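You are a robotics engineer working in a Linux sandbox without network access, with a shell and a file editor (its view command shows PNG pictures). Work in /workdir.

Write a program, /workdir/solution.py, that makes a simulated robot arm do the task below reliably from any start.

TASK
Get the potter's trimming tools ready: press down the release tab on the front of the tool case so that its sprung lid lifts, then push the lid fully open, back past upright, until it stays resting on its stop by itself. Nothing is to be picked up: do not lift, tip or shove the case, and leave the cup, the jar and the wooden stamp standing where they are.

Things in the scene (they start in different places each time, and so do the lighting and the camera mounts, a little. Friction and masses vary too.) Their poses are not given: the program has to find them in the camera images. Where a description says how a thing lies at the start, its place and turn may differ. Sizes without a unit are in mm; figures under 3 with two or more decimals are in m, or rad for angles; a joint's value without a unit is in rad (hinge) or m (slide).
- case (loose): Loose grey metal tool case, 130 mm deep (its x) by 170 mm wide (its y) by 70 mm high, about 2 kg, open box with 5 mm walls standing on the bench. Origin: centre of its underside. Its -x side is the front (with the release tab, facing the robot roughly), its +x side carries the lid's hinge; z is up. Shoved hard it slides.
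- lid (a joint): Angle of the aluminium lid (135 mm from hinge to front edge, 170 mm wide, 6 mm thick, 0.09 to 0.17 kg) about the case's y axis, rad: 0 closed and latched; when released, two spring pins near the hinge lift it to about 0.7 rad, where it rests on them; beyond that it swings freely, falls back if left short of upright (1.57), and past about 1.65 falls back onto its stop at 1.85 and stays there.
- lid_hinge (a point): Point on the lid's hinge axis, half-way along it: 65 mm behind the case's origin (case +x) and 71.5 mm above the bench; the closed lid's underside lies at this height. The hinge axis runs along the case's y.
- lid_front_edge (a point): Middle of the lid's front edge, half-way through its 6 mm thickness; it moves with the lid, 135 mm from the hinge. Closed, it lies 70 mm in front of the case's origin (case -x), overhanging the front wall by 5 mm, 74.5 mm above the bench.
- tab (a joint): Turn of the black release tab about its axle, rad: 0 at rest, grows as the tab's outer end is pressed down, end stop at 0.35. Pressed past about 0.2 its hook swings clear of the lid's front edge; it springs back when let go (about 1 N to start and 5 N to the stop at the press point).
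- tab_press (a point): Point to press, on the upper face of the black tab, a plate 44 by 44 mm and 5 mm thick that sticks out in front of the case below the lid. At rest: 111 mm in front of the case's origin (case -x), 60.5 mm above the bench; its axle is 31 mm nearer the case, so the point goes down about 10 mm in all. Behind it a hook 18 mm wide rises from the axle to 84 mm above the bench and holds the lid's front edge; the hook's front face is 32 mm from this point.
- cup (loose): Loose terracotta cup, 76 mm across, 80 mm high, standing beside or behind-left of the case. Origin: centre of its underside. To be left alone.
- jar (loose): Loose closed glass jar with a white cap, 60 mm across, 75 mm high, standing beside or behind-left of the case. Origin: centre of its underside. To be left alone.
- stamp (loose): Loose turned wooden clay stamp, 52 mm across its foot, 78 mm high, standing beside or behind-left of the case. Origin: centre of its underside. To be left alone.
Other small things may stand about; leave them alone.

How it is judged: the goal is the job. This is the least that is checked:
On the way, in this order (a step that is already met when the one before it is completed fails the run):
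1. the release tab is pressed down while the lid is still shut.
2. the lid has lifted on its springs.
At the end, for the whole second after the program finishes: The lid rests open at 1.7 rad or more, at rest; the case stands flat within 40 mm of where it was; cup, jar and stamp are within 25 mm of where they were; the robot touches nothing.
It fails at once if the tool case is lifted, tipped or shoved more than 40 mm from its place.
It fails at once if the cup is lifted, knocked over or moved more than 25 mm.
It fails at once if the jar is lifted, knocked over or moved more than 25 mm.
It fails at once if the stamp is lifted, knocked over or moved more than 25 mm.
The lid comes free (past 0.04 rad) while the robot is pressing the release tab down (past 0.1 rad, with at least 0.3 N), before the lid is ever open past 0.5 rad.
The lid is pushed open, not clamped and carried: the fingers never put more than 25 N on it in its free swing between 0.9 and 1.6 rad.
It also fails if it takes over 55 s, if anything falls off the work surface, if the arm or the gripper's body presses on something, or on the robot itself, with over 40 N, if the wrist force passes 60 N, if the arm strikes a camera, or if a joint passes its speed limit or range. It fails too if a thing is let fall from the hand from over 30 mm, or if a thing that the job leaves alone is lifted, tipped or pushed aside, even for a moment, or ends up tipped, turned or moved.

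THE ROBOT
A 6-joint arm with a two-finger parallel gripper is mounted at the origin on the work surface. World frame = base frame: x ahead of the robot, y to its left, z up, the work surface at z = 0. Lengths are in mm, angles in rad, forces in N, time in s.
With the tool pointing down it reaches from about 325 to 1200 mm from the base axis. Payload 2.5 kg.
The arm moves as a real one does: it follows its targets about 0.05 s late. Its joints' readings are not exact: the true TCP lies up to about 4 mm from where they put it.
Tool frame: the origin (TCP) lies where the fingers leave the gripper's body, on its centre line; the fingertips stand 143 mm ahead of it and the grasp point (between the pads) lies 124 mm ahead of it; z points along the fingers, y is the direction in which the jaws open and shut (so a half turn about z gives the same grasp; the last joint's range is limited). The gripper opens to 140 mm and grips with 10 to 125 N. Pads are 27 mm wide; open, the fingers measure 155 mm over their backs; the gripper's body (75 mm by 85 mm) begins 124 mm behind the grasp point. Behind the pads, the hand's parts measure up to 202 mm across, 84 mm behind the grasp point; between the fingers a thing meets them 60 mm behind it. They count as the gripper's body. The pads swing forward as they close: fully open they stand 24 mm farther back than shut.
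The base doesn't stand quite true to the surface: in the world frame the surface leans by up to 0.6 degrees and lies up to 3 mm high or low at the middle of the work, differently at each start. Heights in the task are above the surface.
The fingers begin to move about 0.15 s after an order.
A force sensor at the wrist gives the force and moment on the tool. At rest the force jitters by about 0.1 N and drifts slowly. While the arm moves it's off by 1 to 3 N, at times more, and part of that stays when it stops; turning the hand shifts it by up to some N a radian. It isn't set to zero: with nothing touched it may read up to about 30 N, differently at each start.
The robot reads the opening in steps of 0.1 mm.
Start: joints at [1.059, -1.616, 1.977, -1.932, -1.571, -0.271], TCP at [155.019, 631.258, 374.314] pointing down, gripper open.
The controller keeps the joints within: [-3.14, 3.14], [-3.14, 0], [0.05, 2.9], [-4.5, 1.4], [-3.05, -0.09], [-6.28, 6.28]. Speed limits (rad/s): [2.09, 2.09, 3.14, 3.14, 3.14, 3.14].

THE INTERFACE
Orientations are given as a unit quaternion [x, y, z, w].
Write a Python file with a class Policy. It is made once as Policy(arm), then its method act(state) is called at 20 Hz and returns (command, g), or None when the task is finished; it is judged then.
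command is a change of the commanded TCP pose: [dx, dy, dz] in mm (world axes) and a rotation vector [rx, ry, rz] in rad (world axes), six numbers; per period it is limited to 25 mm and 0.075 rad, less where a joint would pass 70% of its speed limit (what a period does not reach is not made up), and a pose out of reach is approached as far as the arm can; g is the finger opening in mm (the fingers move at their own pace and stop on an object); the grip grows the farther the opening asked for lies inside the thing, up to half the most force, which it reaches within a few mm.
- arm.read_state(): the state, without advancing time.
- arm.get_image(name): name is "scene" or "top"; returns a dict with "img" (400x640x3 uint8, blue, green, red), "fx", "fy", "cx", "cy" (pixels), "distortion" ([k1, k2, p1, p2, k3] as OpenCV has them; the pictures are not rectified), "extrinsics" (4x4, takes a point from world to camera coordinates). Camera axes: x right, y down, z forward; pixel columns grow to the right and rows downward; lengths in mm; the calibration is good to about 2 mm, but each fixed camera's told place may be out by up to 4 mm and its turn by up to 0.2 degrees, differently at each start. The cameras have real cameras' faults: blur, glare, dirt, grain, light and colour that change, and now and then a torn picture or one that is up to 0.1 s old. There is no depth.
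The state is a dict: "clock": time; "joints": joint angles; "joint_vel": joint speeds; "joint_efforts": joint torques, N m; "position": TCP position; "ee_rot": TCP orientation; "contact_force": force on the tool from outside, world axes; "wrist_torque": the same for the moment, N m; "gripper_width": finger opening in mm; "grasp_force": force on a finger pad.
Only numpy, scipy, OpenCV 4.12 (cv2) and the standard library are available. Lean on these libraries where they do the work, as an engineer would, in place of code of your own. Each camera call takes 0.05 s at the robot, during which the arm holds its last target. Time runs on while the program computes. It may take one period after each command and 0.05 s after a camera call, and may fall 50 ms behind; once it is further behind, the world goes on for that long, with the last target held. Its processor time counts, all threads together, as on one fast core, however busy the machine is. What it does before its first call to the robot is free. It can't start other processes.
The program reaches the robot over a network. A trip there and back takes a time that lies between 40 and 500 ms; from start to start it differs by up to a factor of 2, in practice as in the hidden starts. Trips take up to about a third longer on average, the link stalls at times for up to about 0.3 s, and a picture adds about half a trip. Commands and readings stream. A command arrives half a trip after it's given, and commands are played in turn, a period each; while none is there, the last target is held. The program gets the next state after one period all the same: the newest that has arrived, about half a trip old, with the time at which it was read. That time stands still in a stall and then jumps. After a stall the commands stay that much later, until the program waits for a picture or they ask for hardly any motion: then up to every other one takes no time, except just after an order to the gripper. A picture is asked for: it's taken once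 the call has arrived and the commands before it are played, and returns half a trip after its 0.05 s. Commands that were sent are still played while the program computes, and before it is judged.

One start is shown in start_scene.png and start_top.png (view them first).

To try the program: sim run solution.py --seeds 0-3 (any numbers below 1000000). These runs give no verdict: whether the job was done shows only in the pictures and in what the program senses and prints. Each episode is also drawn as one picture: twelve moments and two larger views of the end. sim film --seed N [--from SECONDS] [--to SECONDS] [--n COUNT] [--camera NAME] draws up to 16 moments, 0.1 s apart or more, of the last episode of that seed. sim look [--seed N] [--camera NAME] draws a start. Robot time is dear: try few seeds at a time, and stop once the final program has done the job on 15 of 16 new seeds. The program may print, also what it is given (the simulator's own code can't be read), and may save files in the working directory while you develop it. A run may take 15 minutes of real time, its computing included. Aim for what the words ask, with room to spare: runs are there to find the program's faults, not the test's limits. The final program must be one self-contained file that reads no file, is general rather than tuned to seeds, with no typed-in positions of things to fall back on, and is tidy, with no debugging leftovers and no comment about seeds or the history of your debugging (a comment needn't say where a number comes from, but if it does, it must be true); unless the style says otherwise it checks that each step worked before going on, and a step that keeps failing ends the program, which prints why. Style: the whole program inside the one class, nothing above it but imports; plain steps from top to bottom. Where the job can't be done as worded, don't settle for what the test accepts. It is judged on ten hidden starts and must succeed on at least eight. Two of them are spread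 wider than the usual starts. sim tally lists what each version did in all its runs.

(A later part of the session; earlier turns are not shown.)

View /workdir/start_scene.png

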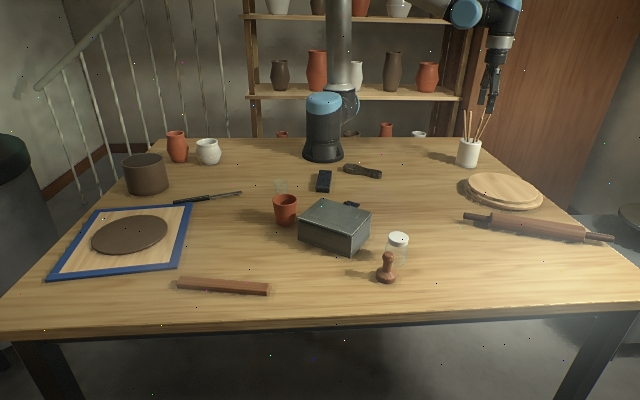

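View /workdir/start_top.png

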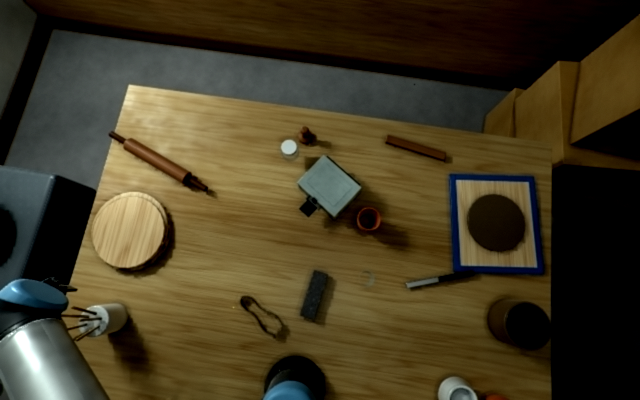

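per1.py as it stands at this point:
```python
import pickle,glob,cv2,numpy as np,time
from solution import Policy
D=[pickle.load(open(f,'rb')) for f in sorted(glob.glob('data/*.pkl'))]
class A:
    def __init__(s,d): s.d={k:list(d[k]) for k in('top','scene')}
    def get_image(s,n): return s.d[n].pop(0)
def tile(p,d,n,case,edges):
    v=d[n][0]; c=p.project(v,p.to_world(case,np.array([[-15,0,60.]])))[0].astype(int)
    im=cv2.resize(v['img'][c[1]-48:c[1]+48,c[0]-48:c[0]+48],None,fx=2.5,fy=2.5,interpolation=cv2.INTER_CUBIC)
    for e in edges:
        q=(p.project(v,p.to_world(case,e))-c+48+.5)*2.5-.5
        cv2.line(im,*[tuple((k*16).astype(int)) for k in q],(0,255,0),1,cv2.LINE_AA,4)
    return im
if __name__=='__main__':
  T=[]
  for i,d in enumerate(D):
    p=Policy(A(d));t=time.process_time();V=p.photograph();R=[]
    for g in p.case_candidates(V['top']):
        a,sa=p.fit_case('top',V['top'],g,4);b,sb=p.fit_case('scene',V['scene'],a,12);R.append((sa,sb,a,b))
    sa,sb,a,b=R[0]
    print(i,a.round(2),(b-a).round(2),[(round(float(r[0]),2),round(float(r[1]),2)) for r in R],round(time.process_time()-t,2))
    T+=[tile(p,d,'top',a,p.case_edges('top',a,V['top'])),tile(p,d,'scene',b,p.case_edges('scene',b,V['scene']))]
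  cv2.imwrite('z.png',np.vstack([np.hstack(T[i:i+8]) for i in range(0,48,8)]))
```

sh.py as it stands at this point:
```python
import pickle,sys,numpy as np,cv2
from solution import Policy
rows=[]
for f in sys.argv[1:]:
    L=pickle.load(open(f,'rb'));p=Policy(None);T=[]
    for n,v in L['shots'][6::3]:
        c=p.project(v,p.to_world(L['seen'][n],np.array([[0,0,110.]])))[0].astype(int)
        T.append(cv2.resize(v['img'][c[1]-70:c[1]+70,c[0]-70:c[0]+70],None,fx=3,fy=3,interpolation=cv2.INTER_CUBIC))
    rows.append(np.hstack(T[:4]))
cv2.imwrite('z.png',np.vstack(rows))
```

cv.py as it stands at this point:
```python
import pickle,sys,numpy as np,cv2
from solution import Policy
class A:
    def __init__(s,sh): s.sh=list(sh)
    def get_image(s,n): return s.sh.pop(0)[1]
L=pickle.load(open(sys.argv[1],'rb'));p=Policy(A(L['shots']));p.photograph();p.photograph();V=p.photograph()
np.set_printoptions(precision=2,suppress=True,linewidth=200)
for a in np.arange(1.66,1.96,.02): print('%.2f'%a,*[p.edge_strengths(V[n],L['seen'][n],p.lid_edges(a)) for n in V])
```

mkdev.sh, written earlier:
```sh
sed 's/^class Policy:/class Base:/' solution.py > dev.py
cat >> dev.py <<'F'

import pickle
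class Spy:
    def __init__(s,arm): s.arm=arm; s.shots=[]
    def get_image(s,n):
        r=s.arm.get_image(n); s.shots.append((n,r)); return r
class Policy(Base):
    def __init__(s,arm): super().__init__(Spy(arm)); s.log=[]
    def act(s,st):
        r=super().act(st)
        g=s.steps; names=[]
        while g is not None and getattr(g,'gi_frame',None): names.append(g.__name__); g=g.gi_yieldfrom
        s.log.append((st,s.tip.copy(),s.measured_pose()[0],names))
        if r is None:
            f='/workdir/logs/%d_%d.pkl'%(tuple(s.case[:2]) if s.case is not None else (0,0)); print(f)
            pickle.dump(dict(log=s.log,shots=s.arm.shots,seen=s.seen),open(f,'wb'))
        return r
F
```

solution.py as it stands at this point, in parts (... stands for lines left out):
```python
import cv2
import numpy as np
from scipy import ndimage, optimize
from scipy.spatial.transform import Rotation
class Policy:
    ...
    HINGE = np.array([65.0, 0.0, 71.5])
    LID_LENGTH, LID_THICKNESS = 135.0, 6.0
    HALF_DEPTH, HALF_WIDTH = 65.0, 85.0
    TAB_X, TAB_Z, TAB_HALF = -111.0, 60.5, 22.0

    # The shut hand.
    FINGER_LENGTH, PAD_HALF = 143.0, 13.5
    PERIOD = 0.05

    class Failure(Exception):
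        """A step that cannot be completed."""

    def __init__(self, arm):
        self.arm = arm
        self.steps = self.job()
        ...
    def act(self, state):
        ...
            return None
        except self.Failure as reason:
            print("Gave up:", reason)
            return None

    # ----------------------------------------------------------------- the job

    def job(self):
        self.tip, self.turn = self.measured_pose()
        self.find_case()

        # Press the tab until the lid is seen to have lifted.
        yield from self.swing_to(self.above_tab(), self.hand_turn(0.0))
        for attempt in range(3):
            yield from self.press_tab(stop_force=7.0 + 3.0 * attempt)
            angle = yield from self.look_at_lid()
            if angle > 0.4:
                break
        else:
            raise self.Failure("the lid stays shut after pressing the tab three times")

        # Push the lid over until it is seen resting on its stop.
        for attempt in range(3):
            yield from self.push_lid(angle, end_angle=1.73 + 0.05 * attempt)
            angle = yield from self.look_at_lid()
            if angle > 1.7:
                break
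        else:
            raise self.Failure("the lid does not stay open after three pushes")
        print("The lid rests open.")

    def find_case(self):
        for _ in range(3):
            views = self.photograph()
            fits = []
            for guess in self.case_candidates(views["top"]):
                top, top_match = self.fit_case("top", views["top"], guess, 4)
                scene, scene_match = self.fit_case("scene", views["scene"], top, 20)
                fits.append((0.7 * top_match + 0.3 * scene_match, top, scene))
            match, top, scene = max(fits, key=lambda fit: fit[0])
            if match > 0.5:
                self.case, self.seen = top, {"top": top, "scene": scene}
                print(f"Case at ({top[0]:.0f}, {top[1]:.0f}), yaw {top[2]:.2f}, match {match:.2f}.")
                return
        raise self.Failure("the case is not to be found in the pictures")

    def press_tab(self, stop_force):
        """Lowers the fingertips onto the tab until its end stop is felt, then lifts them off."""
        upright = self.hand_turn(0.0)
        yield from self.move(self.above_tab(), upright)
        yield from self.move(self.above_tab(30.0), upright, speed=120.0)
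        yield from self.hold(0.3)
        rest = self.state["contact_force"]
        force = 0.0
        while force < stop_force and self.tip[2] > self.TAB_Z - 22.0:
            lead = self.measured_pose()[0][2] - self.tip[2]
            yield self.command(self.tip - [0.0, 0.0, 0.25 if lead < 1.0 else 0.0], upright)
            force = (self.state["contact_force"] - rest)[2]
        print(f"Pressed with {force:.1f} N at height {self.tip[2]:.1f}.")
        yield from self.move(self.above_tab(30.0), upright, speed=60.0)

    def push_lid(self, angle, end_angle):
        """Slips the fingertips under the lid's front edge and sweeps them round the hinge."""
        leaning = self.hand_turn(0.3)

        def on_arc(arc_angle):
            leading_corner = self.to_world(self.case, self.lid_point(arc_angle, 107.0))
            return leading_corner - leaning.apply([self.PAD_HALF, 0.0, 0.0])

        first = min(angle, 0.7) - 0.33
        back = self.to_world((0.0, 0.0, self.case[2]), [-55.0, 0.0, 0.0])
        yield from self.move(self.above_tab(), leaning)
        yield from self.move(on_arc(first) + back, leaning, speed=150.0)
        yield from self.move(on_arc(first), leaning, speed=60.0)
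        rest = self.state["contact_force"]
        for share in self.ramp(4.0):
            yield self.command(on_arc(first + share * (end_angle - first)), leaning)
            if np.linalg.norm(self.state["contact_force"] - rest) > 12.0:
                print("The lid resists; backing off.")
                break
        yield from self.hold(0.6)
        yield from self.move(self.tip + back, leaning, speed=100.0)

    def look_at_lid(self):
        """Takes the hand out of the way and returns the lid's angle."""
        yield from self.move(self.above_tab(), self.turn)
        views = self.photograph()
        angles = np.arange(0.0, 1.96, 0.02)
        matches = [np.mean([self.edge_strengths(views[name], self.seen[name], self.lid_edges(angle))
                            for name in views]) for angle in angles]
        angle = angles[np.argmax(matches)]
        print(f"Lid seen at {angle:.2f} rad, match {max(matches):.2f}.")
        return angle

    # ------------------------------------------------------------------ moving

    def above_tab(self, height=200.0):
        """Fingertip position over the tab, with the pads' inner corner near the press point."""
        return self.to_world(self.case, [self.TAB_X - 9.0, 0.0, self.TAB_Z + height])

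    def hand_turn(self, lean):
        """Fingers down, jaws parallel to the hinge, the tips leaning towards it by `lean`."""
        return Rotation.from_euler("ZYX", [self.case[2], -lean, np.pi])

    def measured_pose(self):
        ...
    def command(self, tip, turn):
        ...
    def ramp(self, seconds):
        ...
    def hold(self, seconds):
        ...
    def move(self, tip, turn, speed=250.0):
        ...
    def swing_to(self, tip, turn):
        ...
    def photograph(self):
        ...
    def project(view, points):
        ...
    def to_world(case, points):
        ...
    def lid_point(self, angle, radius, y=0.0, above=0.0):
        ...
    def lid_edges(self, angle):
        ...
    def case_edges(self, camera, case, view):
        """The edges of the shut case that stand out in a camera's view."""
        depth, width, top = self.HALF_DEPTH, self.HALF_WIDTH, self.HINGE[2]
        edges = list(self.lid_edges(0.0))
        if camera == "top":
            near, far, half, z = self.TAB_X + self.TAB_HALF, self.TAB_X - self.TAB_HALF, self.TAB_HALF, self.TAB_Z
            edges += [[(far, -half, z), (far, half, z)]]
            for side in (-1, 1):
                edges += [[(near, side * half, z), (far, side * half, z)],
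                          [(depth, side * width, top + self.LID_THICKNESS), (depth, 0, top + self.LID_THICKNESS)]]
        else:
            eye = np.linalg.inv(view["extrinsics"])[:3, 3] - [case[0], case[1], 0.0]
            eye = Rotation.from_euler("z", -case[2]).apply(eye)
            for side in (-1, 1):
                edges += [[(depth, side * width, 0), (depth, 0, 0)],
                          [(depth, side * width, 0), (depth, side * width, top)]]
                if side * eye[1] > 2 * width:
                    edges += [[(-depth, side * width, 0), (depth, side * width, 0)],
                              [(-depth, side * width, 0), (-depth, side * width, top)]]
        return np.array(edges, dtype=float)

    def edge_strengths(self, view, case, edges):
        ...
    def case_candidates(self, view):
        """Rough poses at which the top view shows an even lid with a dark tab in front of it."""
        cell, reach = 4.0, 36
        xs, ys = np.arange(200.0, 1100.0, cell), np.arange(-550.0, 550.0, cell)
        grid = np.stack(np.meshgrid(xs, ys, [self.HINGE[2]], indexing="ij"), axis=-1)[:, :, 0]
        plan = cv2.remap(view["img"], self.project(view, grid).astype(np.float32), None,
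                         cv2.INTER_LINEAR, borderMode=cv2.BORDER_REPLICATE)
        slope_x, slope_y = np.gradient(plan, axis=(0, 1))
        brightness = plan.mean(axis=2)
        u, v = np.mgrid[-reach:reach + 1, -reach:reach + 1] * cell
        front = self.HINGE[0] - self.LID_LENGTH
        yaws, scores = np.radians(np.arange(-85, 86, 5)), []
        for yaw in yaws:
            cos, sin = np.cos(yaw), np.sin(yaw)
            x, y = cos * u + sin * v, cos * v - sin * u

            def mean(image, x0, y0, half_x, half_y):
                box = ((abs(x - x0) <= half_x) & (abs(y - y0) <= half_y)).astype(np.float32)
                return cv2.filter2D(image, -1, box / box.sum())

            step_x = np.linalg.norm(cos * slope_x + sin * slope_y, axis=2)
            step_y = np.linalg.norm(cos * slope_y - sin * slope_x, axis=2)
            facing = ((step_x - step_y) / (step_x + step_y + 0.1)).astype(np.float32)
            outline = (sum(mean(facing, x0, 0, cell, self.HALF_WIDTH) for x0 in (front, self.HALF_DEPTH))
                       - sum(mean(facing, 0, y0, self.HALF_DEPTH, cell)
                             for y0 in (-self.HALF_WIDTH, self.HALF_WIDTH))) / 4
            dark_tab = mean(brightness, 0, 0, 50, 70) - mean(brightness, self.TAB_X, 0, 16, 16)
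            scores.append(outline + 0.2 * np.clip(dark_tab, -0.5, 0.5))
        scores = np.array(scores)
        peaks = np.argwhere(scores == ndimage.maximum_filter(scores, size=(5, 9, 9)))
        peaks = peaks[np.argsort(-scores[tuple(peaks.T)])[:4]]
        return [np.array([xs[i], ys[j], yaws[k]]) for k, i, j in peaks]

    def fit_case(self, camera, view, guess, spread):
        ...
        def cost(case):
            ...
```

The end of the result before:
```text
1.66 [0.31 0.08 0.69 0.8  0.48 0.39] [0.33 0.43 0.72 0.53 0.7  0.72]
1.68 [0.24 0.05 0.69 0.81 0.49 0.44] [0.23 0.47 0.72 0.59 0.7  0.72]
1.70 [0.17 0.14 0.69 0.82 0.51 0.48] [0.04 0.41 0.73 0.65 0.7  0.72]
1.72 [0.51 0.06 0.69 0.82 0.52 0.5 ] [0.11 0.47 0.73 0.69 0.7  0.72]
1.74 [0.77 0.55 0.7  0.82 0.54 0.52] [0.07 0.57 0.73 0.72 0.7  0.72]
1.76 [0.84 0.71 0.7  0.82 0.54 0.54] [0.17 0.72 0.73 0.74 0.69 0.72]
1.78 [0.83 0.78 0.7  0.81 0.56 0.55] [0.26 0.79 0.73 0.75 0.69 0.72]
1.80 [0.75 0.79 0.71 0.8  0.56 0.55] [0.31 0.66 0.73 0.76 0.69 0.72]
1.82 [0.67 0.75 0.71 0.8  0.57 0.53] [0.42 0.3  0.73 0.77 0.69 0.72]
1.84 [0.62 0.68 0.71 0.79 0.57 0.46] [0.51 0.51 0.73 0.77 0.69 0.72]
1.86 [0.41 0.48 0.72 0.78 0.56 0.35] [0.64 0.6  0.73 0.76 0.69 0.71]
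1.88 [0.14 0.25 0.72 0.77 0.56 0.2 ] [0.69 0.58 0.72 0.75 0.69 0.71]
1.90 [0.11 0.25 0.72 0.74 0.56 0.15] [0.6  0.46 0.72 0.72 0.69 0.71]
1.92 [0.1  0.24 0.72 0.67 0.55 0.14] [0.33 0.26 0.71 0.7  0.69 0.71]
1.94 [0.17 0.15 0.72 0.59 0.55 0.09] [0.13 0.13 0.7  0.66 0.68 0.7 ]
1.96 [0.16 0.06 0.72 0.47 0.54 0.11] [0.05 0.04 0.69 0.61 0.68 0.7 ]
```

```bash
cd /workdir; cat > ov.py <<'E'
import pickle,sys,numpy as np,cv2
from solution import Policy
L=pickle.load(open(sys.argv[1],'rb'));p=Policy(None);R=[]
for k,a in ((0,0),(12,1.85)):
  T=[]
  for n,v in L['shots'][k:k+6:3]:
    case=L['seen'][n];c=p.project(v,p.to_world(case,np.array([[0,0,90.]])))[0].astype(int);S=7
    im=cv2.resize(v['img'][c[1]-50:c[1]+50,c[0]-50:c[0]+50],None,fx=S,fy=S,interpolation=cv2.INTER_CUBIC)
    im=(255*(im/255.)**.7).astype('u1')
    for e in list(p.case_edges(n,case,v))+list(p.lid_edges(a)):
        q=(p.project(v,p.to_world(case,e))-c+50+.5)*S-.5
        cv2.line(im,*[tuple((k*16).astype(int)) for k in q],(0,255,0),1,cv2.LINE_AA,4)
    T.append(im)
  R.append(np.hstack(T))
cv2.imwrite('z.png',np.vstack(R))
E
python3 ov.py logs/546_-15.pkl
```

View /workdir/z.png

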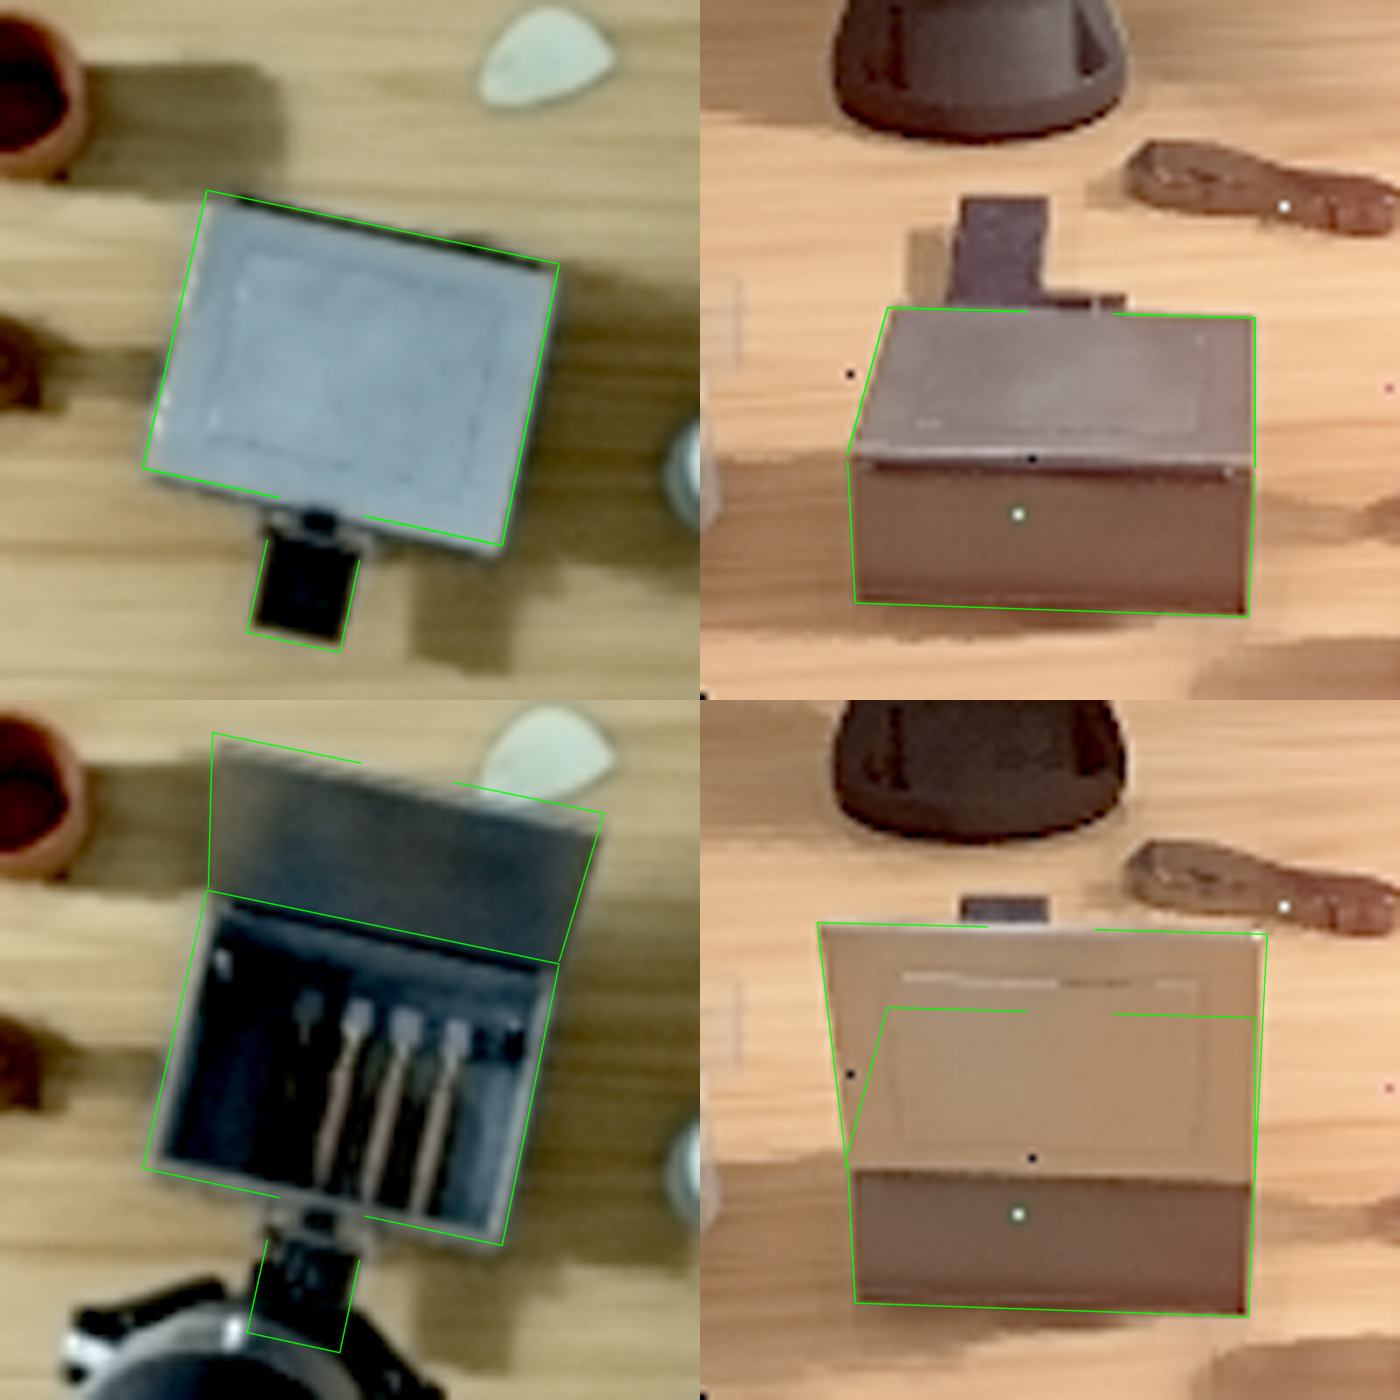

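```bash
cd /workdir; python3 - <<'E'
s=open('solution.py').read()
def rep(a,b):
    global s
    assert s.count(a)==1,a
    s=s.replace(a,b)
def between(a,b,new):
    global s
    i=s.index(a);j=s.index(b,i);s=s[:i]+new+s[j:]
between('            near, far, half, z =','        else:\n            eye','''            # The lid's back edge is left out: the dark hinge beside it makes it a double line.
            half, z = self.TAB_HALF, self.TAB_Z
            near, far = self.TAB_X + half, self.TAB_X - half
            edges += [[(far, -half, z), (far, half, z)]]
            edges += [[(near, side * half, z), (far, side * half, z)] for side in (-1, 1)]
''')
between('    def job(self):','    def find_case','''    def job(self):
        # 1. Find the case while the arm is out of the way, then bring the hand round to it.
        self.tip, self.turn = self.measured_pose()
        self.find_case()
        yield from self.swing_to(self.above_tab(self.TRAVEL_HEIGHT), self.hand_turn(0.0))

        # 2. Press the tab, more firmly each time, until the lid is seen to have lifted.
        for effort in (34.0, 50.0, 70.0):
            yield from self.press_tab(effort)
            angle = yield from self.look_at_lid()
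            if angle > 0.45:
                break
        else:
            raise self.Failure("the lid has not lifted after three presses of the tab")

        # 3. Push the lid over, farther each time, until it is seen resting on its stop.
        for end_angle in (1.73, 1.78, 1.83):
            yield from self.push_lid(angle, end_angle)
            angle = yield from self.look_at_lid()
            if angle > 1.7:
                break
        else:
            raise self.Failure("the lid does not stay open after three pushes")
        print("The lid rests open.")

''')
between('    def press_tab','    def push_lid','''    def press_tab(self, effort):
        """Lowers the fingertips onto the tab until force times depth reaches `effort` (N mm).

        On a sprung lever that product tells the turn wherever the finger lands: it is about 20
        where the hook clears the lid and 54 at the end stop, against which the case could tip.
        """
        upright = self.hand_turn(0.0)
        yield from self.move(self.above_tab(16.0), upright, speed=200.0)
        yield from self.hold(0.3)
        rest = self.state["contact_force"][2]
        while True:
            height = self.measured_pose()[0][2]
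            force = self.state["contact_force"][2] - rest
            touching = force > 0.7
            if not touching or self.tip[2] >= self.TAB_Z + 16.0:
                surface = height
            depth = surface - height
            if force * depth > effort or force > 10.0 or self.tip[2] < self.TAB_Z - 24.0:
                break
            # The command may lead the readings only a little, so a slow link cannot overshoot.
            step, lead = (0.2, 0.6) if touching else (0.4, 1.6)
            drop = step if height - self.tip[2] < lead else 0.0
            yield self.command(self.tip - [0.0, 0.0, drop], upright)
        print(f"Tab pressed {depth:.1f} mm deep with {force:.1f} N.")
        yield from self.move(self.above_tab(45.0), upright, speed=100.0)

''')
between('    def push_lid','    # ------------------------------------------------------------------ moving','''    def push_lid(self, angle, end_angle):
        """Slips the fingertips under the lid's front edge and sweeps them round the hinge."""
        leaning = self.hand_turn(self.LEAN)

        def on_arc(arc_angle):
            leading_corner = self.to_world(self.case, self.lid_point(arc_angle, self.PUSH_RADIUS))
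            return leading_corner - leaning.apply([self.PAD_HALF, 0.0, 0.0])

        first = np.clip(angle - 0.35, 0.3, 0.4)      # below the lid, above the hook
        back = self.to_world((0.0, 0.0, self.case[2]), [-55.0, 0.0, 0.0])
        yield from self.move(on_arc(first) + back, leaning, speed=200.0)
        yield from self.move(on_arc(first), leaning, speed=80.0)
        rest = self.state["contact_force"]
        for share in self.ramp(3.5):
            yield self.command(on_arc(first + share * (end_angle - first)), leaning)
            if np.linalg.norm(self.state["contact_force"] - rest) > 6.0:
                print("The lid resists; backing off.")
                break
        else:
            yield from self.hold(0.5)
        yield from self.move(self.tip + back, leaning, speed=120.0)

    def look_at_lid(self):
        """Draws the hand up and back, out of both cameras' way, and returns the lid's angle."""
        clear = self.above_tab(self.TRAVEL_HEIGHT)
        clear[:2] *= min(1.0, 400.0 / np.hypot(clear[0], clear[1]))
        yield from self.move(clear, self.hand_turn(self.LEAN), speed=300.0)
        angles = np.arange(0.0, 1.96, 0.02)
        for _ in range(3):
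            views = self.photograph()
            matches = [np.mean([self.edge_strengths(views[name], self.seen[name], self.lid_edges(angle))
                                for name in views]) for angle in angles]
            if max(matches) > 0.4:
                angle = angles[np.argmax(matches)]
                print(f"Lid seen at {angle:.2f} rad, match {max(matches):.2f}.")
                return angle
        raise self.Failure("the lid cannot be made out in the pictures")

''')
rep("def above_tab(self, height=200.0)","def above_tab(self, height)")
rep('''    PERIOD = 0.05
''','''
    # The motion.
    PERIOD = 0.05
    TRAVEL_HEIGHT = 200.0     # of the fingertips above the tab
    LEAN = 0.3                # of the hand while pushing, so that its body trails the fingertips
    PUSH_RADIUS = 107.0       # from the hinge to where the fingertips push
''')
open('solution.py','w').write(s)
E
sed -i '1a np_=__import__("numpy");np_.set_printoptions(suppress=True)' per1.py; python3 per1.py
cat > ik.py <<'E'
import numpy as np
from scipy.optimize import least_squares
from scipy.spatial.transform import Rotation as R
from solution import Policy
d=[180.7,0,0,174.15,119.85,216.55+143];a=[0,-612.7,-571.55,0,0,0];al=[np.pi/2,0,0,np.pi/2,-np.pi/2,0]
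def fk(q):
    T=np.diag([-1.,-1,1,1])
    for i in range(6):
        c,s,ca,sa=np.cos(q[i]),np.sin(q[i]),np.cos(al[i]),np.sin(al[i])
        T=T@np.array([[c,-s*ca,s*sa,a[i]*c],[s,c*ca,-c*sa,a[i]*s],[0,sa,ca,d[i]],[0,0,0,1]])
    return T
q0=np.array([1.059,-1.616,1.977,-1.932,-1.571,-0.271]);print(fk(q0).round(2))
off=R.from_matrix(fk(q0)[:3,:3]).inv()*R.from_quat([.78691,.61707,0,0])
def ik(p,r):
    f=lambda q:np.r_[fk(q)[:3,3]-p,300*((R.from_matrix(fk(q)[:3,:3])*off)*r.inv()).as_rotvec()]
    o=least_squares(f,[-.4,-1.9,2.4,-2,-1.57,-.4]);return o.x.round(2),round(o.cost,1)
for c in [(500,0,0),(460,0,0),(460,0,.9),(460,0,-.9),(460,-200,.9),(460,200,-.9),(430,0,0)]:
    p=Policy(None);p.case=np.array(c,float);print(c,ik(p.above_tab(-12),p.hand_turn(0)),ik(p.above_tab(50),p.hand_turn(.3)),ik(p.above_tab(200),p.hand_turn(.3)))
E
python3 ik.py
```

```text
0 [631.47 -40.11  -0.39] [-18.38   1.2    0.01] [(0.65, 0.49), (0.59, 0.26), (0.61, 0.42), (0.46, 0.31)] 0.79
1 [535.81 149.47   0.72] [ 4.38 -9.35 -0.  ] [(0.71, 0.58), (0.28, 0.39), (0.46, 0.21), (0.51, 0.24)] 0.76
2 [612.21  34.1    0.08] [ 2.63 -0.36 -0.01] [(0.71, 0.62), (0.25, 0.45), (0.29, 0.37), (0.47, 0.22)] 0.79
3 [546.15 -14.98  -0.19] [ 2.93 -0.38  0.  ] [(0.78, 0.72), (0.29, 0.43), (0.51, 0.45), (0.55, 0.22)] 0.78
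4 [612.63 110.8   -0.24] [-11.7    1.93   0.01] [(0.83, 0.58), (0.36, 0.4), (0.55, 0.44), (0.47, 0.25)] 0.78
5 [538.43 -65.73   0.03] [-5.22 -0.07  0.01] [(0.83, 0.7), (0.36, 0.43), (0.57, 0.37), (0.38, 0.42)] 0.77
6 [507.59 148.17  -0.47] [-11.14   4.09   0.02] [(0.76, 0.59), (0.61, 0.46), (0.38, 0.31), (0.48, 0.17)] 0.79
7 [ 614.54 -137.72   -0.47] [-2.71  1.31  0.  ] [(0.78, 0.64), (0.41, 0.46), (0.46, 0.18), (0.49, 0.54)] 0.8
8 [562.89  18.8    0.69] [-9.55 -1.87  0.03] [(0.67, 0.61), (0.27, 0.43), (0.47, 0.27), (0.42, 0.28)] 0.79
9 [547.11 122.19   0.26] [ 5.37 -1.6   0.01] [(0.85, 0.69), (0.41, 0.36), (0.39, 0.33), (0.43, 0.45)] 0.79
10 [ 618.97 -127.35   -0.5 ] [-0.35  6.88  0.03] [(0.8, 0.62), (0.38, 0.39), (0.59, 0.35), (0.45, 0.26)] 0.76
11 [632.15  69.51  -0.64] [ 2.51 -0.66 -0.02] [(0.83, 0.49), (0.27, 0.41), (0.51, 0.35), (0.61, 0.42)] 0.74
12 [515.76  26.58  -0.5 ] [ 2.3  -2.93  0.  ] [(0.59, 0.66), (0.27, 0.39), (0.38, 0.22), (0.44, 0.36)] 0.74
13 [549.25 118.4    0.06] [-8.5   0.06  0.01] [(0.8, 0.63), (0.46, 0.46), (0.31, 0.44), (0.48, 0.39)] 0.75
14 [ 632.26 -153.99   -0.18] [-2.31 -2.95 -0.02] [(0.76, 0.62), (0.28, 0.48), (0.51, 0.26), (0.52, 0.34)] 0.75
15 [617.13  30.53  -0.17] [ 1.62 -1.22  0.01] [(0.8, 0.68), (0.56, 0.4), (0.37, 0.35), (0.28, 0.38)] 0.76
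16 [ 561.44 -108.18   -0.34] [-1.19  5.15  0.  ] [(0.84, 0.53), (0.54, 0.32), (0.38, 0.35), (0.45, 0.18)] 0.76
17 [ 522.61 -106.5    -0.08] [ 1.11 -6.07  0.01] [(0.78, 0.59), (0.53, 0.4), (0.29, 0.39), (0.51, 0.4)] 0.76
18 [547.56  75.27  -0.17] [-1.17  0.56  0.  ] [(0.77, 0.62), (0.5, 0.4), (0.24, 0.42), (0.47, 0.4)] 0.76
19 [611.1  150.93  -0.61] [-8.52 -0.07  0.  ] [(0.82, 0.57), (0.64, 0.43), (0.28, 0.43), (0.41, 0.43)] 0.76
20 [559.78  15.12   0.11] [-4.88  1.06 -0.01] [(0.83, 0.7), (0.51, 0.27), (0.44, 0.44), (0.48, 0.32)] 0.76
21 [593.7   72.48  -0.27] [-18.65  -0.2   -0.01] [(0.77, 0.56), (0.38, 0.4), (0.58, 0.36), (0.49, 0.29)] 0.77
22 [ 612.59 -107.4     0.37] [-7.58  1.07 -0.01] [(0.76, 0.61), (0.36, 0.44), (0.38, 0.39), (0.42, 0.45)] 0.76
23 [630.53 122.8   -0.15] [-7.64  9.19 -0.03] [(0.84, 0.61), (0.38, 0.43), (0.56, 0.41), (0.35, 0.36)] 0.76
[[ 9.7000e-01 -2.4000e-01  0.0000e+00  1.5527e+02]
 [-2.4000e-01 -9.7000e-01  0.0000e+00  6.3187e+02]
 [ 0.0000e+00 -0.0000e+00 -1.0000e+00  2.3137e+02]
 [ 0.0000e+00  0.0000e+00  0.0000e+00  1.0000e+00]]
(500, 0, 0) (array([-0.48, -1.98,  2.61, -2.19, -1.57, -0.48]), np.float64(0.0)) (array([-0.69, -2.4 ,  2.7 , -2.11, -1.38, -0.67]), np.float64(0.0)) (array([-0.69, -2.46,  2.44, -1.79, -1.38, -0.67]), np.float64(0.0))
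(460, 0, 0) (array([-0.54, -2.11,  2.66, -2.12, -1.57, -0.54]), np.float64(0.0)) (array([-0.84, -2.62,  2.72, -1.88, -1.35, -0.82]), np.float64(0.0)) (array([-0.84, -2.61,  2.45, -1.62, -1.35, -0.82]), np.float64(0.0))
(460, 0, 0.9) (array([-0.69, -1.94,  2.58, -2.22, -1.57, -1.59]), np.float64(0.0)) (array([-1.  , -2.12,  2.55, -1.9 , -1.29, -1.92]), np.float64(0.0)) (array([-1.  , -2.21,  2.31, -1.57, -1.29, -1.92]), np.float64(0.0))
(460, 0, -0.9) (array([-0.21, -1.94,  2.58, -2.22, -1.57,  0.69]), np.float64(0.0)) (array([ 0.01, -2.06,  2.59, -2.29, -1.81,  0.89]), np.float64(0.0)) (array([ 0.01, -2.2 ,  2.37, -1.92, -1.81,  0.89]), np.float64(0.0))
(460, -200, 0.9) (array([-1.02, -1.73,  2.45, -2.29, -1.57, -1.92]), np.float64(0.0)) (array([-1.23, -1.8 ,  2.36, -1.97, -1.32, -2.15]), np.float64(0.0)) (array([-1.23, -1.92,  2.16, -1.64, -1.32, -2.15]), np.float64(0.0))
(460, 200, -0.9) (array([ 0.28, -1.73,  2.45, -2.29, -1.57,  1.18]), np.float64(0.0)) (array([ 0.51, -1.77,  2.39, -2.24, -1.87,  1.4 ]), np.float64(0.0)) (array([ 0.51, -1.91,  2.2 , -1.9 , -1.87,  1.4 ]), np.float64(0.0))
(430, 0, 0) (array([-0.6 , -2.23,  2.7 , -2.04, -1.57, -0.6 ]), np.float64(0.0)) (array([-1.03, -2.82,  2.71, -1.63, -1.32, -1.  ]), np.float64(0.0)) (array([-1.03, -2.73,  2.45, -1.45, -1.32, -1.  ]), np.float64(0.0))
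```

```bash
cd /workdir; python3 - <<'E'
s=open('solution.py').read()
def rep(a,b):
    global s
    assert s.count(a)==1,a
    s=s.replace(a,b)
rep("            # The lid's back edge is left out: the dark hinge beside it makes it a double line.\n","")
rep('''            edges += [[(near, side * half, z), (far, side * half, z)] for side in (-1, 1)]
''','''            for side in (-1, 1):
                edges += [[(near, side * half, z), (far, side * half, z)],
                          [(depth, side * width, top), (depth, 0, top)]]
''')
rep("LEAN = 0.3 ","LEAN = 0.2 ")
rep("400.0 / np.hypot","380.0 / np.hypot")
rep("np.clip(angle - 0.35, 0.3, 0.4)","np.clip(angle - 0.38, 0.28, 0.35)")
rep("return [np.array([xs[i], ys[j], yaws[k]]) for k, i, j in peaks]","return [(np.array([xs[i], ys[j], yaws[k]]), scores[k, i, j]) for k, i, j in peaks]")
rep('"""Rough poses at which the top view shows an even lid with a dark tab in front of it."""','"""Rough poses, with scores, where the top view shows a lid\'s outline and a dark tab."""')
rep("for guess in self.case_candidates","for guess, rough_match in self.case_candidates")
rep("(0.7 * top_match + 0.3 * scene_match, top, scene)","((rough_match + top_match + scene_match) / 3, top, scene)")
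open('solution.py','w').write(s)
E
cat > per2.py <<'E'
from per1 import *
import copy
rng=np.random.default_rng(0)
def run(d):
    p=Policy(A(d));V=p.photograph();R=[]
    for g,r in p.case_candidates(V['top']):
        a,sa=p.fit_case('top',V['top'],g,4);b,sb=p.fit_case('scene',V['scene'],a,20);R.append(((r+sa+sb)/3,r,sa,sb,a))
    return sorted(R,key=lambda r:-r[0])
for i,d in enumerate(D):
    R=run(d);o=[i,R[0][4].round(2),np.round(R[0][:4],2),np.round(R[1][:4],2)]
    for mode in range(3):
        e=copy.deepcopy(d)
        for n in('top','scene'):
          c=Policy.project(e[n][0],np.array([[*R[0][4][:2],60.]]))[0]+rng.normal(0,20,2)
          yy,xx=np.mgrid[:400,:640];w=.75*np.exp(-((xx-c[0])**2+(yy-c[1])**2)/2/45**2)[...,None]
          for v in e[n]:
            im=v['img'].astype('f')
            im=[im*1.5,im*.4+rng.normal(0,5,im.shape),im*(1-w)+w*170][mode]
            v['img']=np.clip(im,0,255).astype('u1')
        Q=run(e);o.append('| %.1f %.2f %.2f'%(np.linalg.norm(Q[0][4][:2]-R[0][4][:2]),Q[0][0],Q[1][0]))
    print(*o)
E
python3 per2.py
```

```text
0 [630.64 -39.88  -0.39] [0.6  0.64 0.68 0.49] [0.47 0.41 0.51 0.48] | 0.0 0.60 0.47 | 0.3 0.56 0.43 | 0.8 0.40 0.40
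1 [534.14 147.91   0.72] [0.64 0.64 0.71 0.58] [0.4  0.39 0.39 0.42] | 0.4 0.64 0.42 | 0.9 0.59 0.39 | 0.6 0.44 0.40
2 [614.62  34.08   0.07] [0.65 0.63 0.71 0.62] [0.41 0.4  0.35 0.47] | 0.3 0.59 0.41 | 0.6 0.61 0.41 | 0.2 0.47 0.41
3 [547.61 -15.2   -0.2 ] [0.71 0.63 0.78 0.72] [0.42 0.43 0.4  0.43] | 0.1 0.71 0.43 | 0.3 0.66 0.42 | 3.6 0.54 0.42
4 [611.24 110.94  -0.24] [0.7  0.7  0.82 0.58] [0.44 0.41 0.46 0.44] | 0.2 0.70 0.45 | 0.2 0.65 0.42 | 0.6 0.48 0.42
5 [536.78 -65.89   0.03] [0.73 0.65 0.82 0.7 ] [0.44 0.44 0.45 0.43] | 0.1 0.73 0.52 | 0.5 0.67 0.42 | 0.6 0.47 0.44
6 [506.79 148.61  -0.47] [0.69 0.7  0.78 0.59] [0.47 0.43 0.52 0.46] | 0.7 0.68 0.48 | 0.1 0.65 0.43 | 0.8 0.50 0.41
7 [ 614.39 -137.69   -0.47] [0.7  0.66 0.8  0.64] [0.47 0.45 0.5  0.46] | 0.1 0.70 0.48 | 0.4 0.64 0.43 | 0.3 0.49 0.47
8 [561.25  18.06   0.7 ] [0.65 0.65 0.68 0.61] [0.39 0.38 0.36 0.43] | 1.6 0.53 0.36 | 0.3 0.61 0.38 | 0.4 0.44 0.39
9 [545.72 121.81   0.26] [0.74 0.69 0.84 0.69] [0.43 0.46 0.41 0.42] | 0.1 0.73 0.44 | 0.1 0.69 0.40 | 0.8 0.52 0.43
10 [ 618.26 -126.1    -0.48] [0.71 0.71 0.8  0.62] [0.45 0.42 0.49 0.44] | 0.3 0.71 0.47 | 0.3 0.66 0.43 | 0.7 0.48 0.40
11 [631.53  70.26  -0.64] [0.68 0.74 0.83 0.49] [0.45 0.4  0.52 0.42] | 0.1 0.67 0.44 | 0.1 0.64 0.41 | 0.7 0.52 0.40
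12 [516.18  26.    -0.52] [0.61 0.56 0.6  0.66] [0.37 0.33 0.36 0.41] | 4.2 0.47 0.36 | 0.2 0.56 0.36 | 2.1 0.39 0.37
13 [547.98 118.4    0.05] [0.73 0.74 0.8  0.64] [0.44 0.4  0.47 0.46] | 0.4 0.73 0.45 | 0.1 0.67 0.41 | 0.5 0.50 0.41
14 [ 631.5  -153.94   -0.19] [0.66 0.58 0.76 0.62] [0.42 0.42 0.37 0.49] | 3.8 0.66 0.43 | 0.6 0.60 0.40 | 1.5 0.47 0.41
15 [616.03  30.29  -0.18] [0.74 0.76 0.79 0.68] [0.44 0.41 0.47 0.43] | 2.3 0.74 0.44 | 1.3 0.69 0.42 | 1.4 0.50 0.39
16 [ 560.59 -107.99   -0.35] [0.72 0.78 0.84 0.53] [0.4  0.39 0.47 0.35] | 0.5 0.72 0.41 | 0.2 0.67 0.40 | 0.2 0.51 0.37
17 [ 521.65 -106.47   -0.08] [0.7  0.72 0.79 0.59] [0.42 0.41 0.45 0.4 ] | 0.2 0.68 0.42 | 0.1 0.65 0.39 | 0.1 0.53 0.40
18 [545.97  75.19  -0.17] [0.68 0.68 0.74 0.62] [0.41 0.41 0.43 0.39] | 0.5 0.62 0.38 | 0.6 0.65 0.39 | 0.7 0.50 0.39
19 [610.76 151.31  -0.61] [0.74 0.81 0.82 0.57] [0.47 0.46 0.55 0.41] | 3.5 0.70 0.47 | 0.3 0.70 0.44 | 2.1 0.55 0.41
20 [558.19  14.58   0.1 ] [0.75 0.72 0.83 0.7 ] [0.44 0.43 0.44 0.43] | 0.2 0.76 0.45 | 0.2 0.70 0.44 | 0.5 0.56 0.43
21 [592.49  73.01  -0.27] [0.66 0.64 0.77 0.56] [0.41 0.39 0.48 0.36] | 0.3 0.67 0.42 | 0.4 0.61 0.40 | 0.7 0.47 0.40
22 [ 611.69 -107.88    0.37] [0.7  0.68 0.77 0.63] [0.44 0.37 0.5  0.46] | 0.1 0.70 0.45 | 0.6 0.63 0.43 | 397.2 0.43 0.43
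23 [629.88 122.91  -0.14] [0.75 0.79 0.84 0.61] [0.43 0.46 0.41 0.43] | 0.3 0.75 0.44 | 0.4 0.70 0.42 | 0.8 0.58 0.43
```

```bash
cd /workdir; sed -i 's/if match > 0.5:/if match > 0.45:/; s/max(matches) > 0.4:/max(matches) > 0.3:/' solution.py; sh mkdev.sh; rm logs/*; sim run dev.py --seeds 0-1;  sim run dev.py --seeds 7-9; python3 sh.py logs/*
```

View /workdir/z.png

```text
seed 0: ran (26.52 s, 0.71 s of it while the program computed)
  peaks (forces smoothed over 0.04 s; joint_speed as a share of its limit): {'wrist_N': 5.55, 'joint_speed': 0.41}
  printed:
    Case at (631, -40), yaw -0.39, match 0.60.
    Tab pressed 6.9 mm deep with 5.0 N.
    Lid seen at 0.74 rad, match 0.60.
    Lid seen at 1.86 rad, match 0.56.
    The lid rests open.
    /workdir/logs/630_-39.pkl
seed 1: ran (25.75 s, 0.78 s of it while the program computed)
  peaks (forces smoothed over 0.04 s; joint_speed as a share of its limit): {'wrist_N': 5.63, 'joint_speed': 0.37}
  printed:
    Case at (534, 148), yaw 0.72, match 0.64.
    Tab pressed 6.7 mm deep with 5.1 N.
    Lid seen at 0.70 rad, match 0.68.
    Lid seen at 1.84 rad, match 0.72.
    The lid rests open.
    /workdir/logs/534_147.pkl
seed 0 drawn, picture: /workdir/pics/film_27_0.png
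seed 1 drawn, picture: /workdir/pics/film_27_1.png
2 run
seed 7: ran (24.83 s, 0.77 s of it while the program computed)
  peaks (forces smoothed over 0.04 s; joint_speed as a share of its limit): {'wrist_N': 5.97, 'joint_speed': 0.32}
  printed:
    Case at (507, 149), yaw -0.47, match 0.69.
    Tab pressed 7.8 mm deep with 4.4 N.
    Lid seen at 0.68 rad, match 0.65.
    Lid seen at 1.86 rad, match 0.68.
    The lid rests open.
    /workdir/logs/506_148.pkl
seed 8: ran (25.77 s, 0.76 s of it while the program computed)
  peaks (forces smoothed over 0.04 s; joint_speed as a share of its limit): {'wrist_N': 4.97, 'joint_speed': 0.38}
  printed:
    Case at (546, 122), yaw 0.26, match 0.74.
    Tab pressed 7.4 mm deep with 4.7 N.
    Lid seen at 0.74 rad, match 0.66.
    Lid seen at 1.84 rad, match 0.69.
    The lid rests open.
    /workdir/logs/545_121.pkl
seed 9: ran (25.53 s, 0.78 s of it while the program computed)
  peaks (forces smoothed over 0.04 s; joint_speed as a share of its limit): {'wrist_N': 6.62, 'joint_speed': 0.37}
  printed:
    Case at (561, 18), yaw 0.70, match 0.65.
    Tab pressed 6.0 mm deep with 5.8 N.
    Lid seen at 0.70 rad, match 0.73.
    Lid seen at 1.84 rad, match 0.65.
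    The lid rests open.
    /workdir/logs/561_18.pkl
seed 7 drawn, picture: /workdir/pics/film_30_7.png
seed 8 drawn, picture: /workdir/pics/film_30_8.png
seed 9 drawn, picture: /workdir/pics/film_30_9.png
3 run
```

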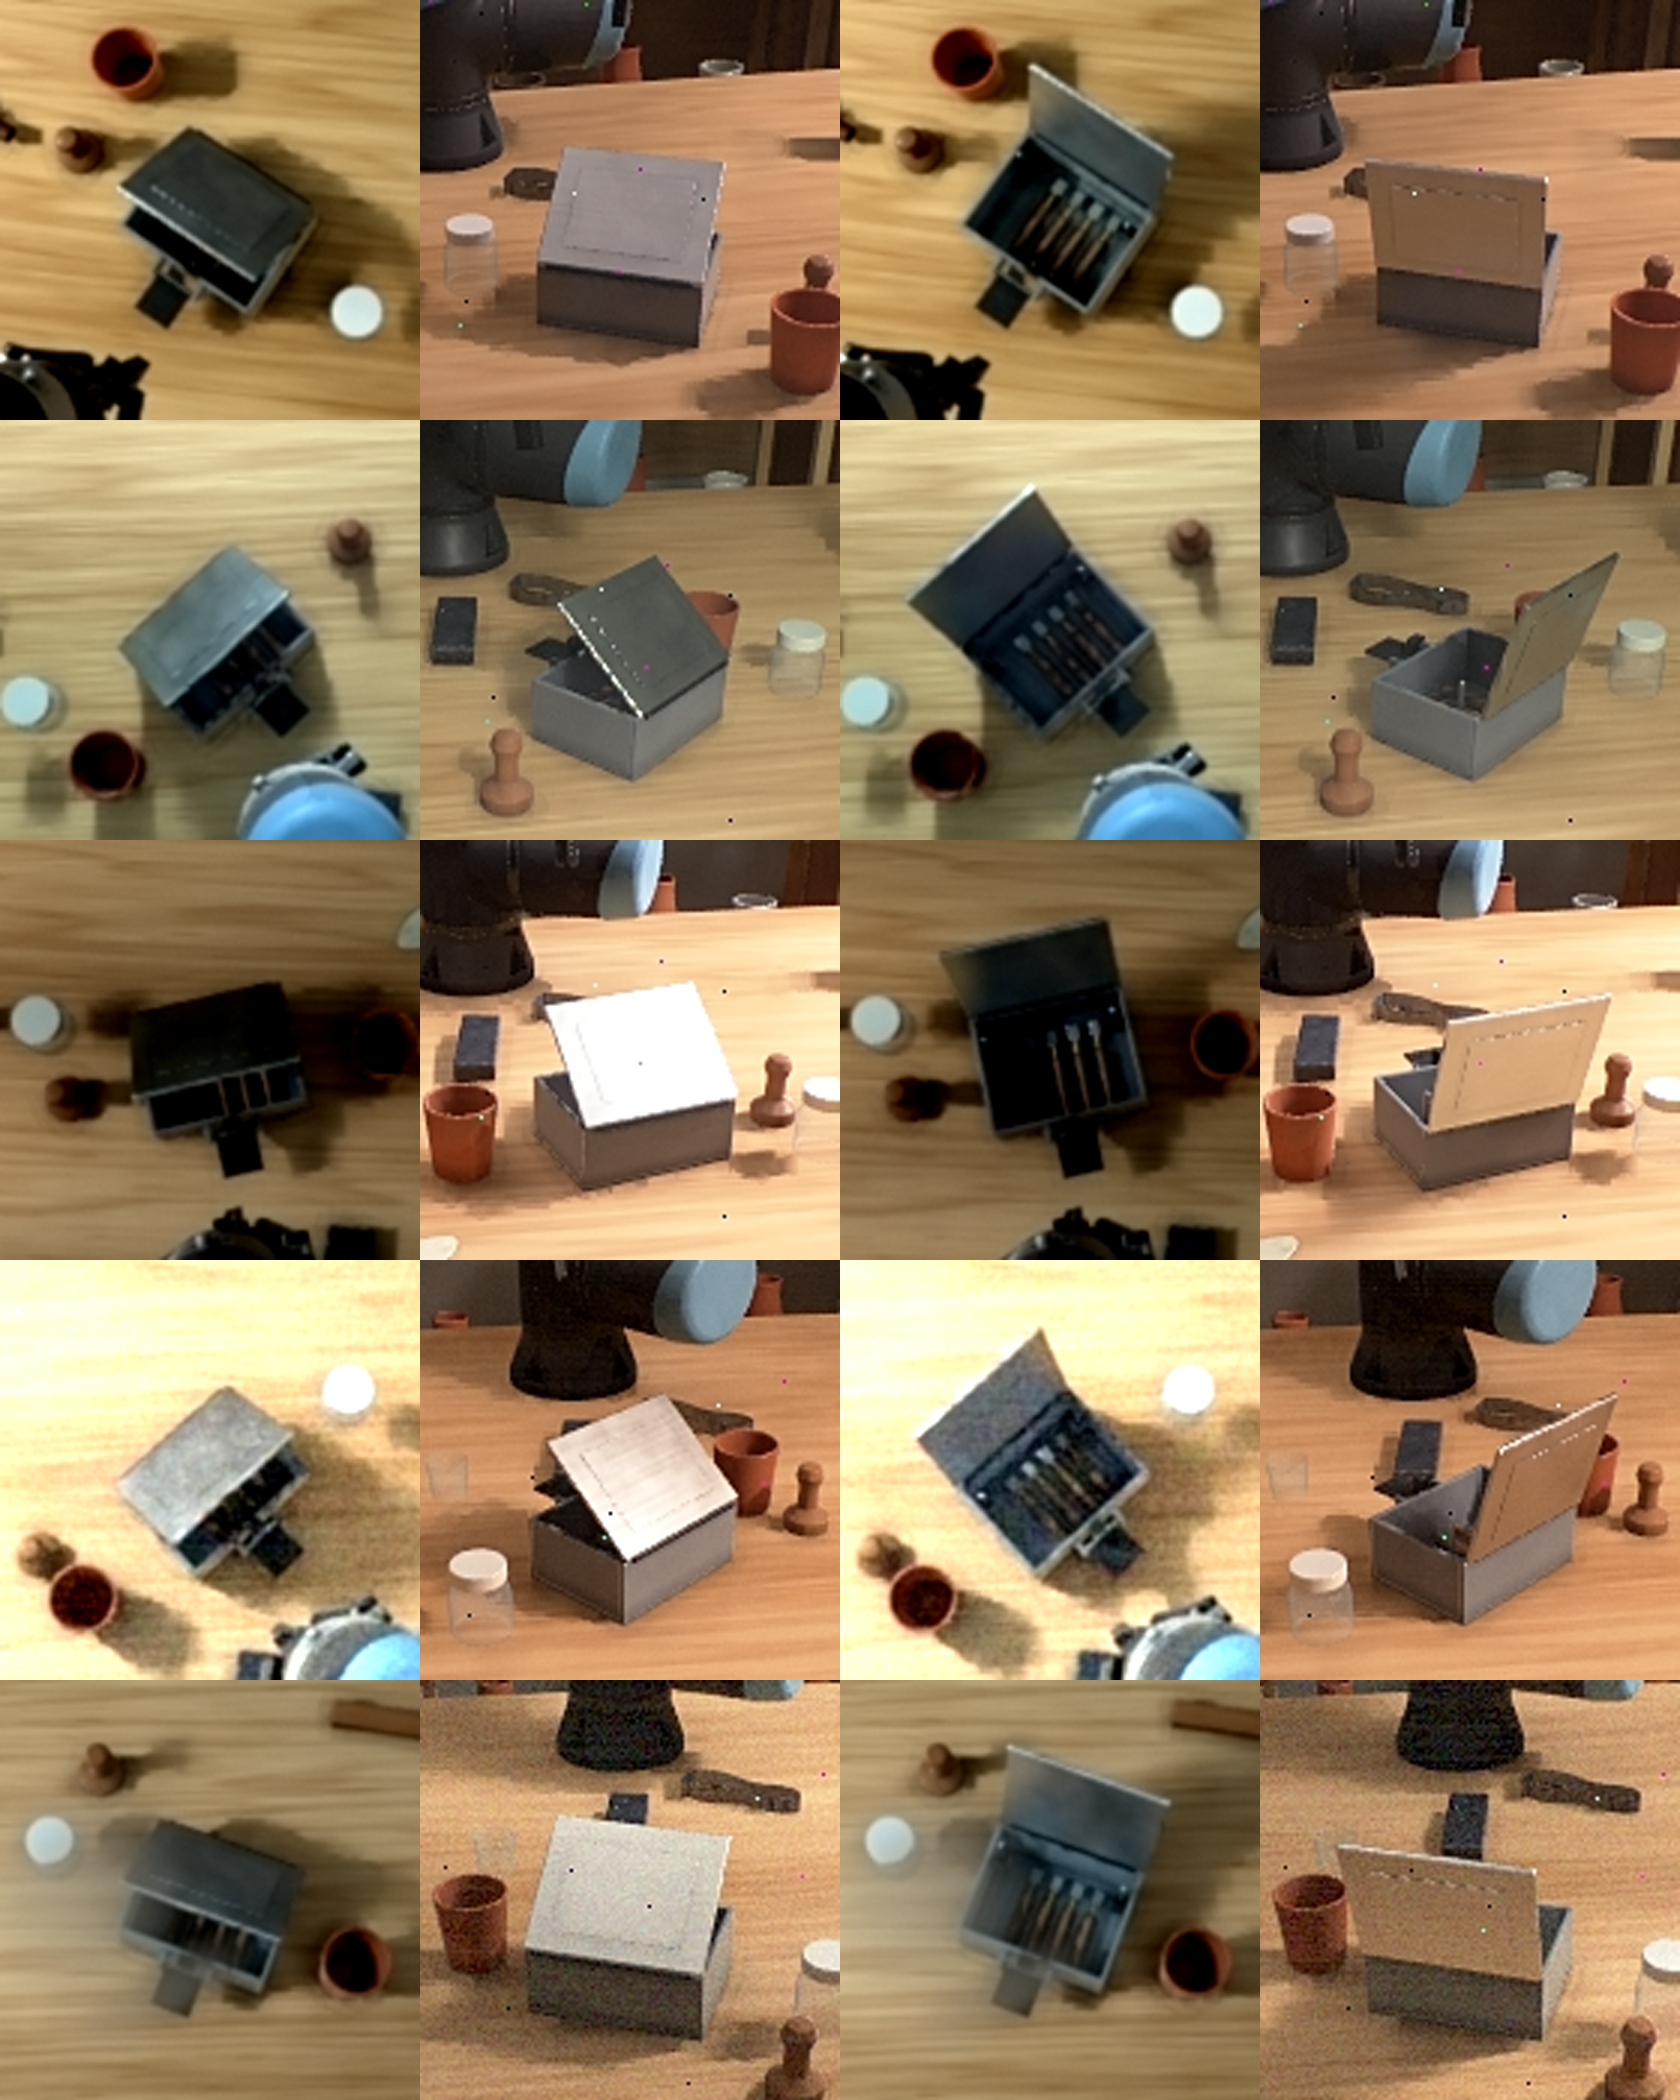

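```bash
cd /workdir; sed -i 's/self.TAB_X - 9.0/self.TAB_X - 12.0/; s/(1.73, 1.78, 1.83)/(1.72, 1.77, 1.82)/' solution.py
cat > cv.py <<'E'
import pickle,sys,numpy as np,cv2
from solution import Policy
class A:
    def __init__(s,sh): s.sh=list(sh)
    def get_image(s,n): return s.sh.pop(0)[1]
for f in sys.argv[1:]:
  L=pickle.load(open(f,'rb'));p=Policy(A(L['shots']));an=np.arange(0,1.96,.02);o=[]
  while p.arm.sh:
    V=p.photograph();m=np.array([np.mean([p.edge_strengths(V[n],L['seen'][n],p.lid_edges(a)) for n in V]) for a in an]);b=an[m.argmax()];m2=np.where(abs(an-b)>.2,m,0)
    o.append('%.2f:%.2f (%.2f:%.2f)'%(b,m.max(),an[m2.argmax()],m2.max()))
  F=np.array([l[0]['contact_force'] for l in L['log'] if l[3][1:]==['push_lid']])
  print(f,*o,'push %.1f'%np.linalg.norm(F-F[0],axis=1).max(),sep=' | ')
E
python3 cv.py logs/*; sh mkdev.sh; sed 's/(34.0, 50.0, 70.0)/(6.0, 50.0, 70.0)/; s/(1.72, 1.77, 1.82)/(1.4, 1.77, 1.82)/' dev.py > dev_retry.py; sim run dev_retry.py --seeds 12
```

```text
logs/506_148.pkl | 0.02:0.70 (0.28:0.41) | 0.68:0.65 (0.40:0.51) | 1.86:0.68 (0.00:0.45) | push 1.8
logs/534_147.pkl | 0.00:0.68 (0.22:0.42) | 0.70:0.68 (0.20:0.46) | 1.84:0.72 (0.00:0.49) | push 1.4
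logs/545_121.pkl | 0.00:0.77 (0.42:0.41) | 0.74:0.66 (0.02:0.45) | 1.84:0.69 (0.26:0.48) | push 1.4
logs/561_18.pkl | 0.00:0.68 (0.72:0.36) | 0.70:0.73 (0.30:0.48) | 1.84:0.65 (0.00:0.52) | push 1.6
logs/630_-39.pkl | 0.02:0.57 (0.24:0.43) | 0.74:0.60 (1.30:0.42) | 1.86:0.56 (0.18:0.50) | push 1.9
seed 12: ran (45.83 s, 0.68 s of it while the program computed)
  peaks (forces smoothed over 0.04 s; joint_speed as a share of its limit): {'wrist_N': 5.4, 'joint_speed': 0.36}
  printed:
    Case at (632, 70), yaw -0.64, match 0.68.
    Tab pressed 3.4 mm deep with 1.8 N.
    Lid seen at 0.00 rad, match 0.63.
    Tab pressed 9.9 mm deep with 5.1 N.
    Lid seen at 0.66 rad, match 0.73.
    Lid seen at 0.66 rad, match 0.73.
    Lid seen at 1.82 rad, match 0.68.
    The lid rests open.
    /workdir/logs/631_70.pkl
seed 12 drawn, picture: /workdir/pics/film_31_12.png
1 run
```

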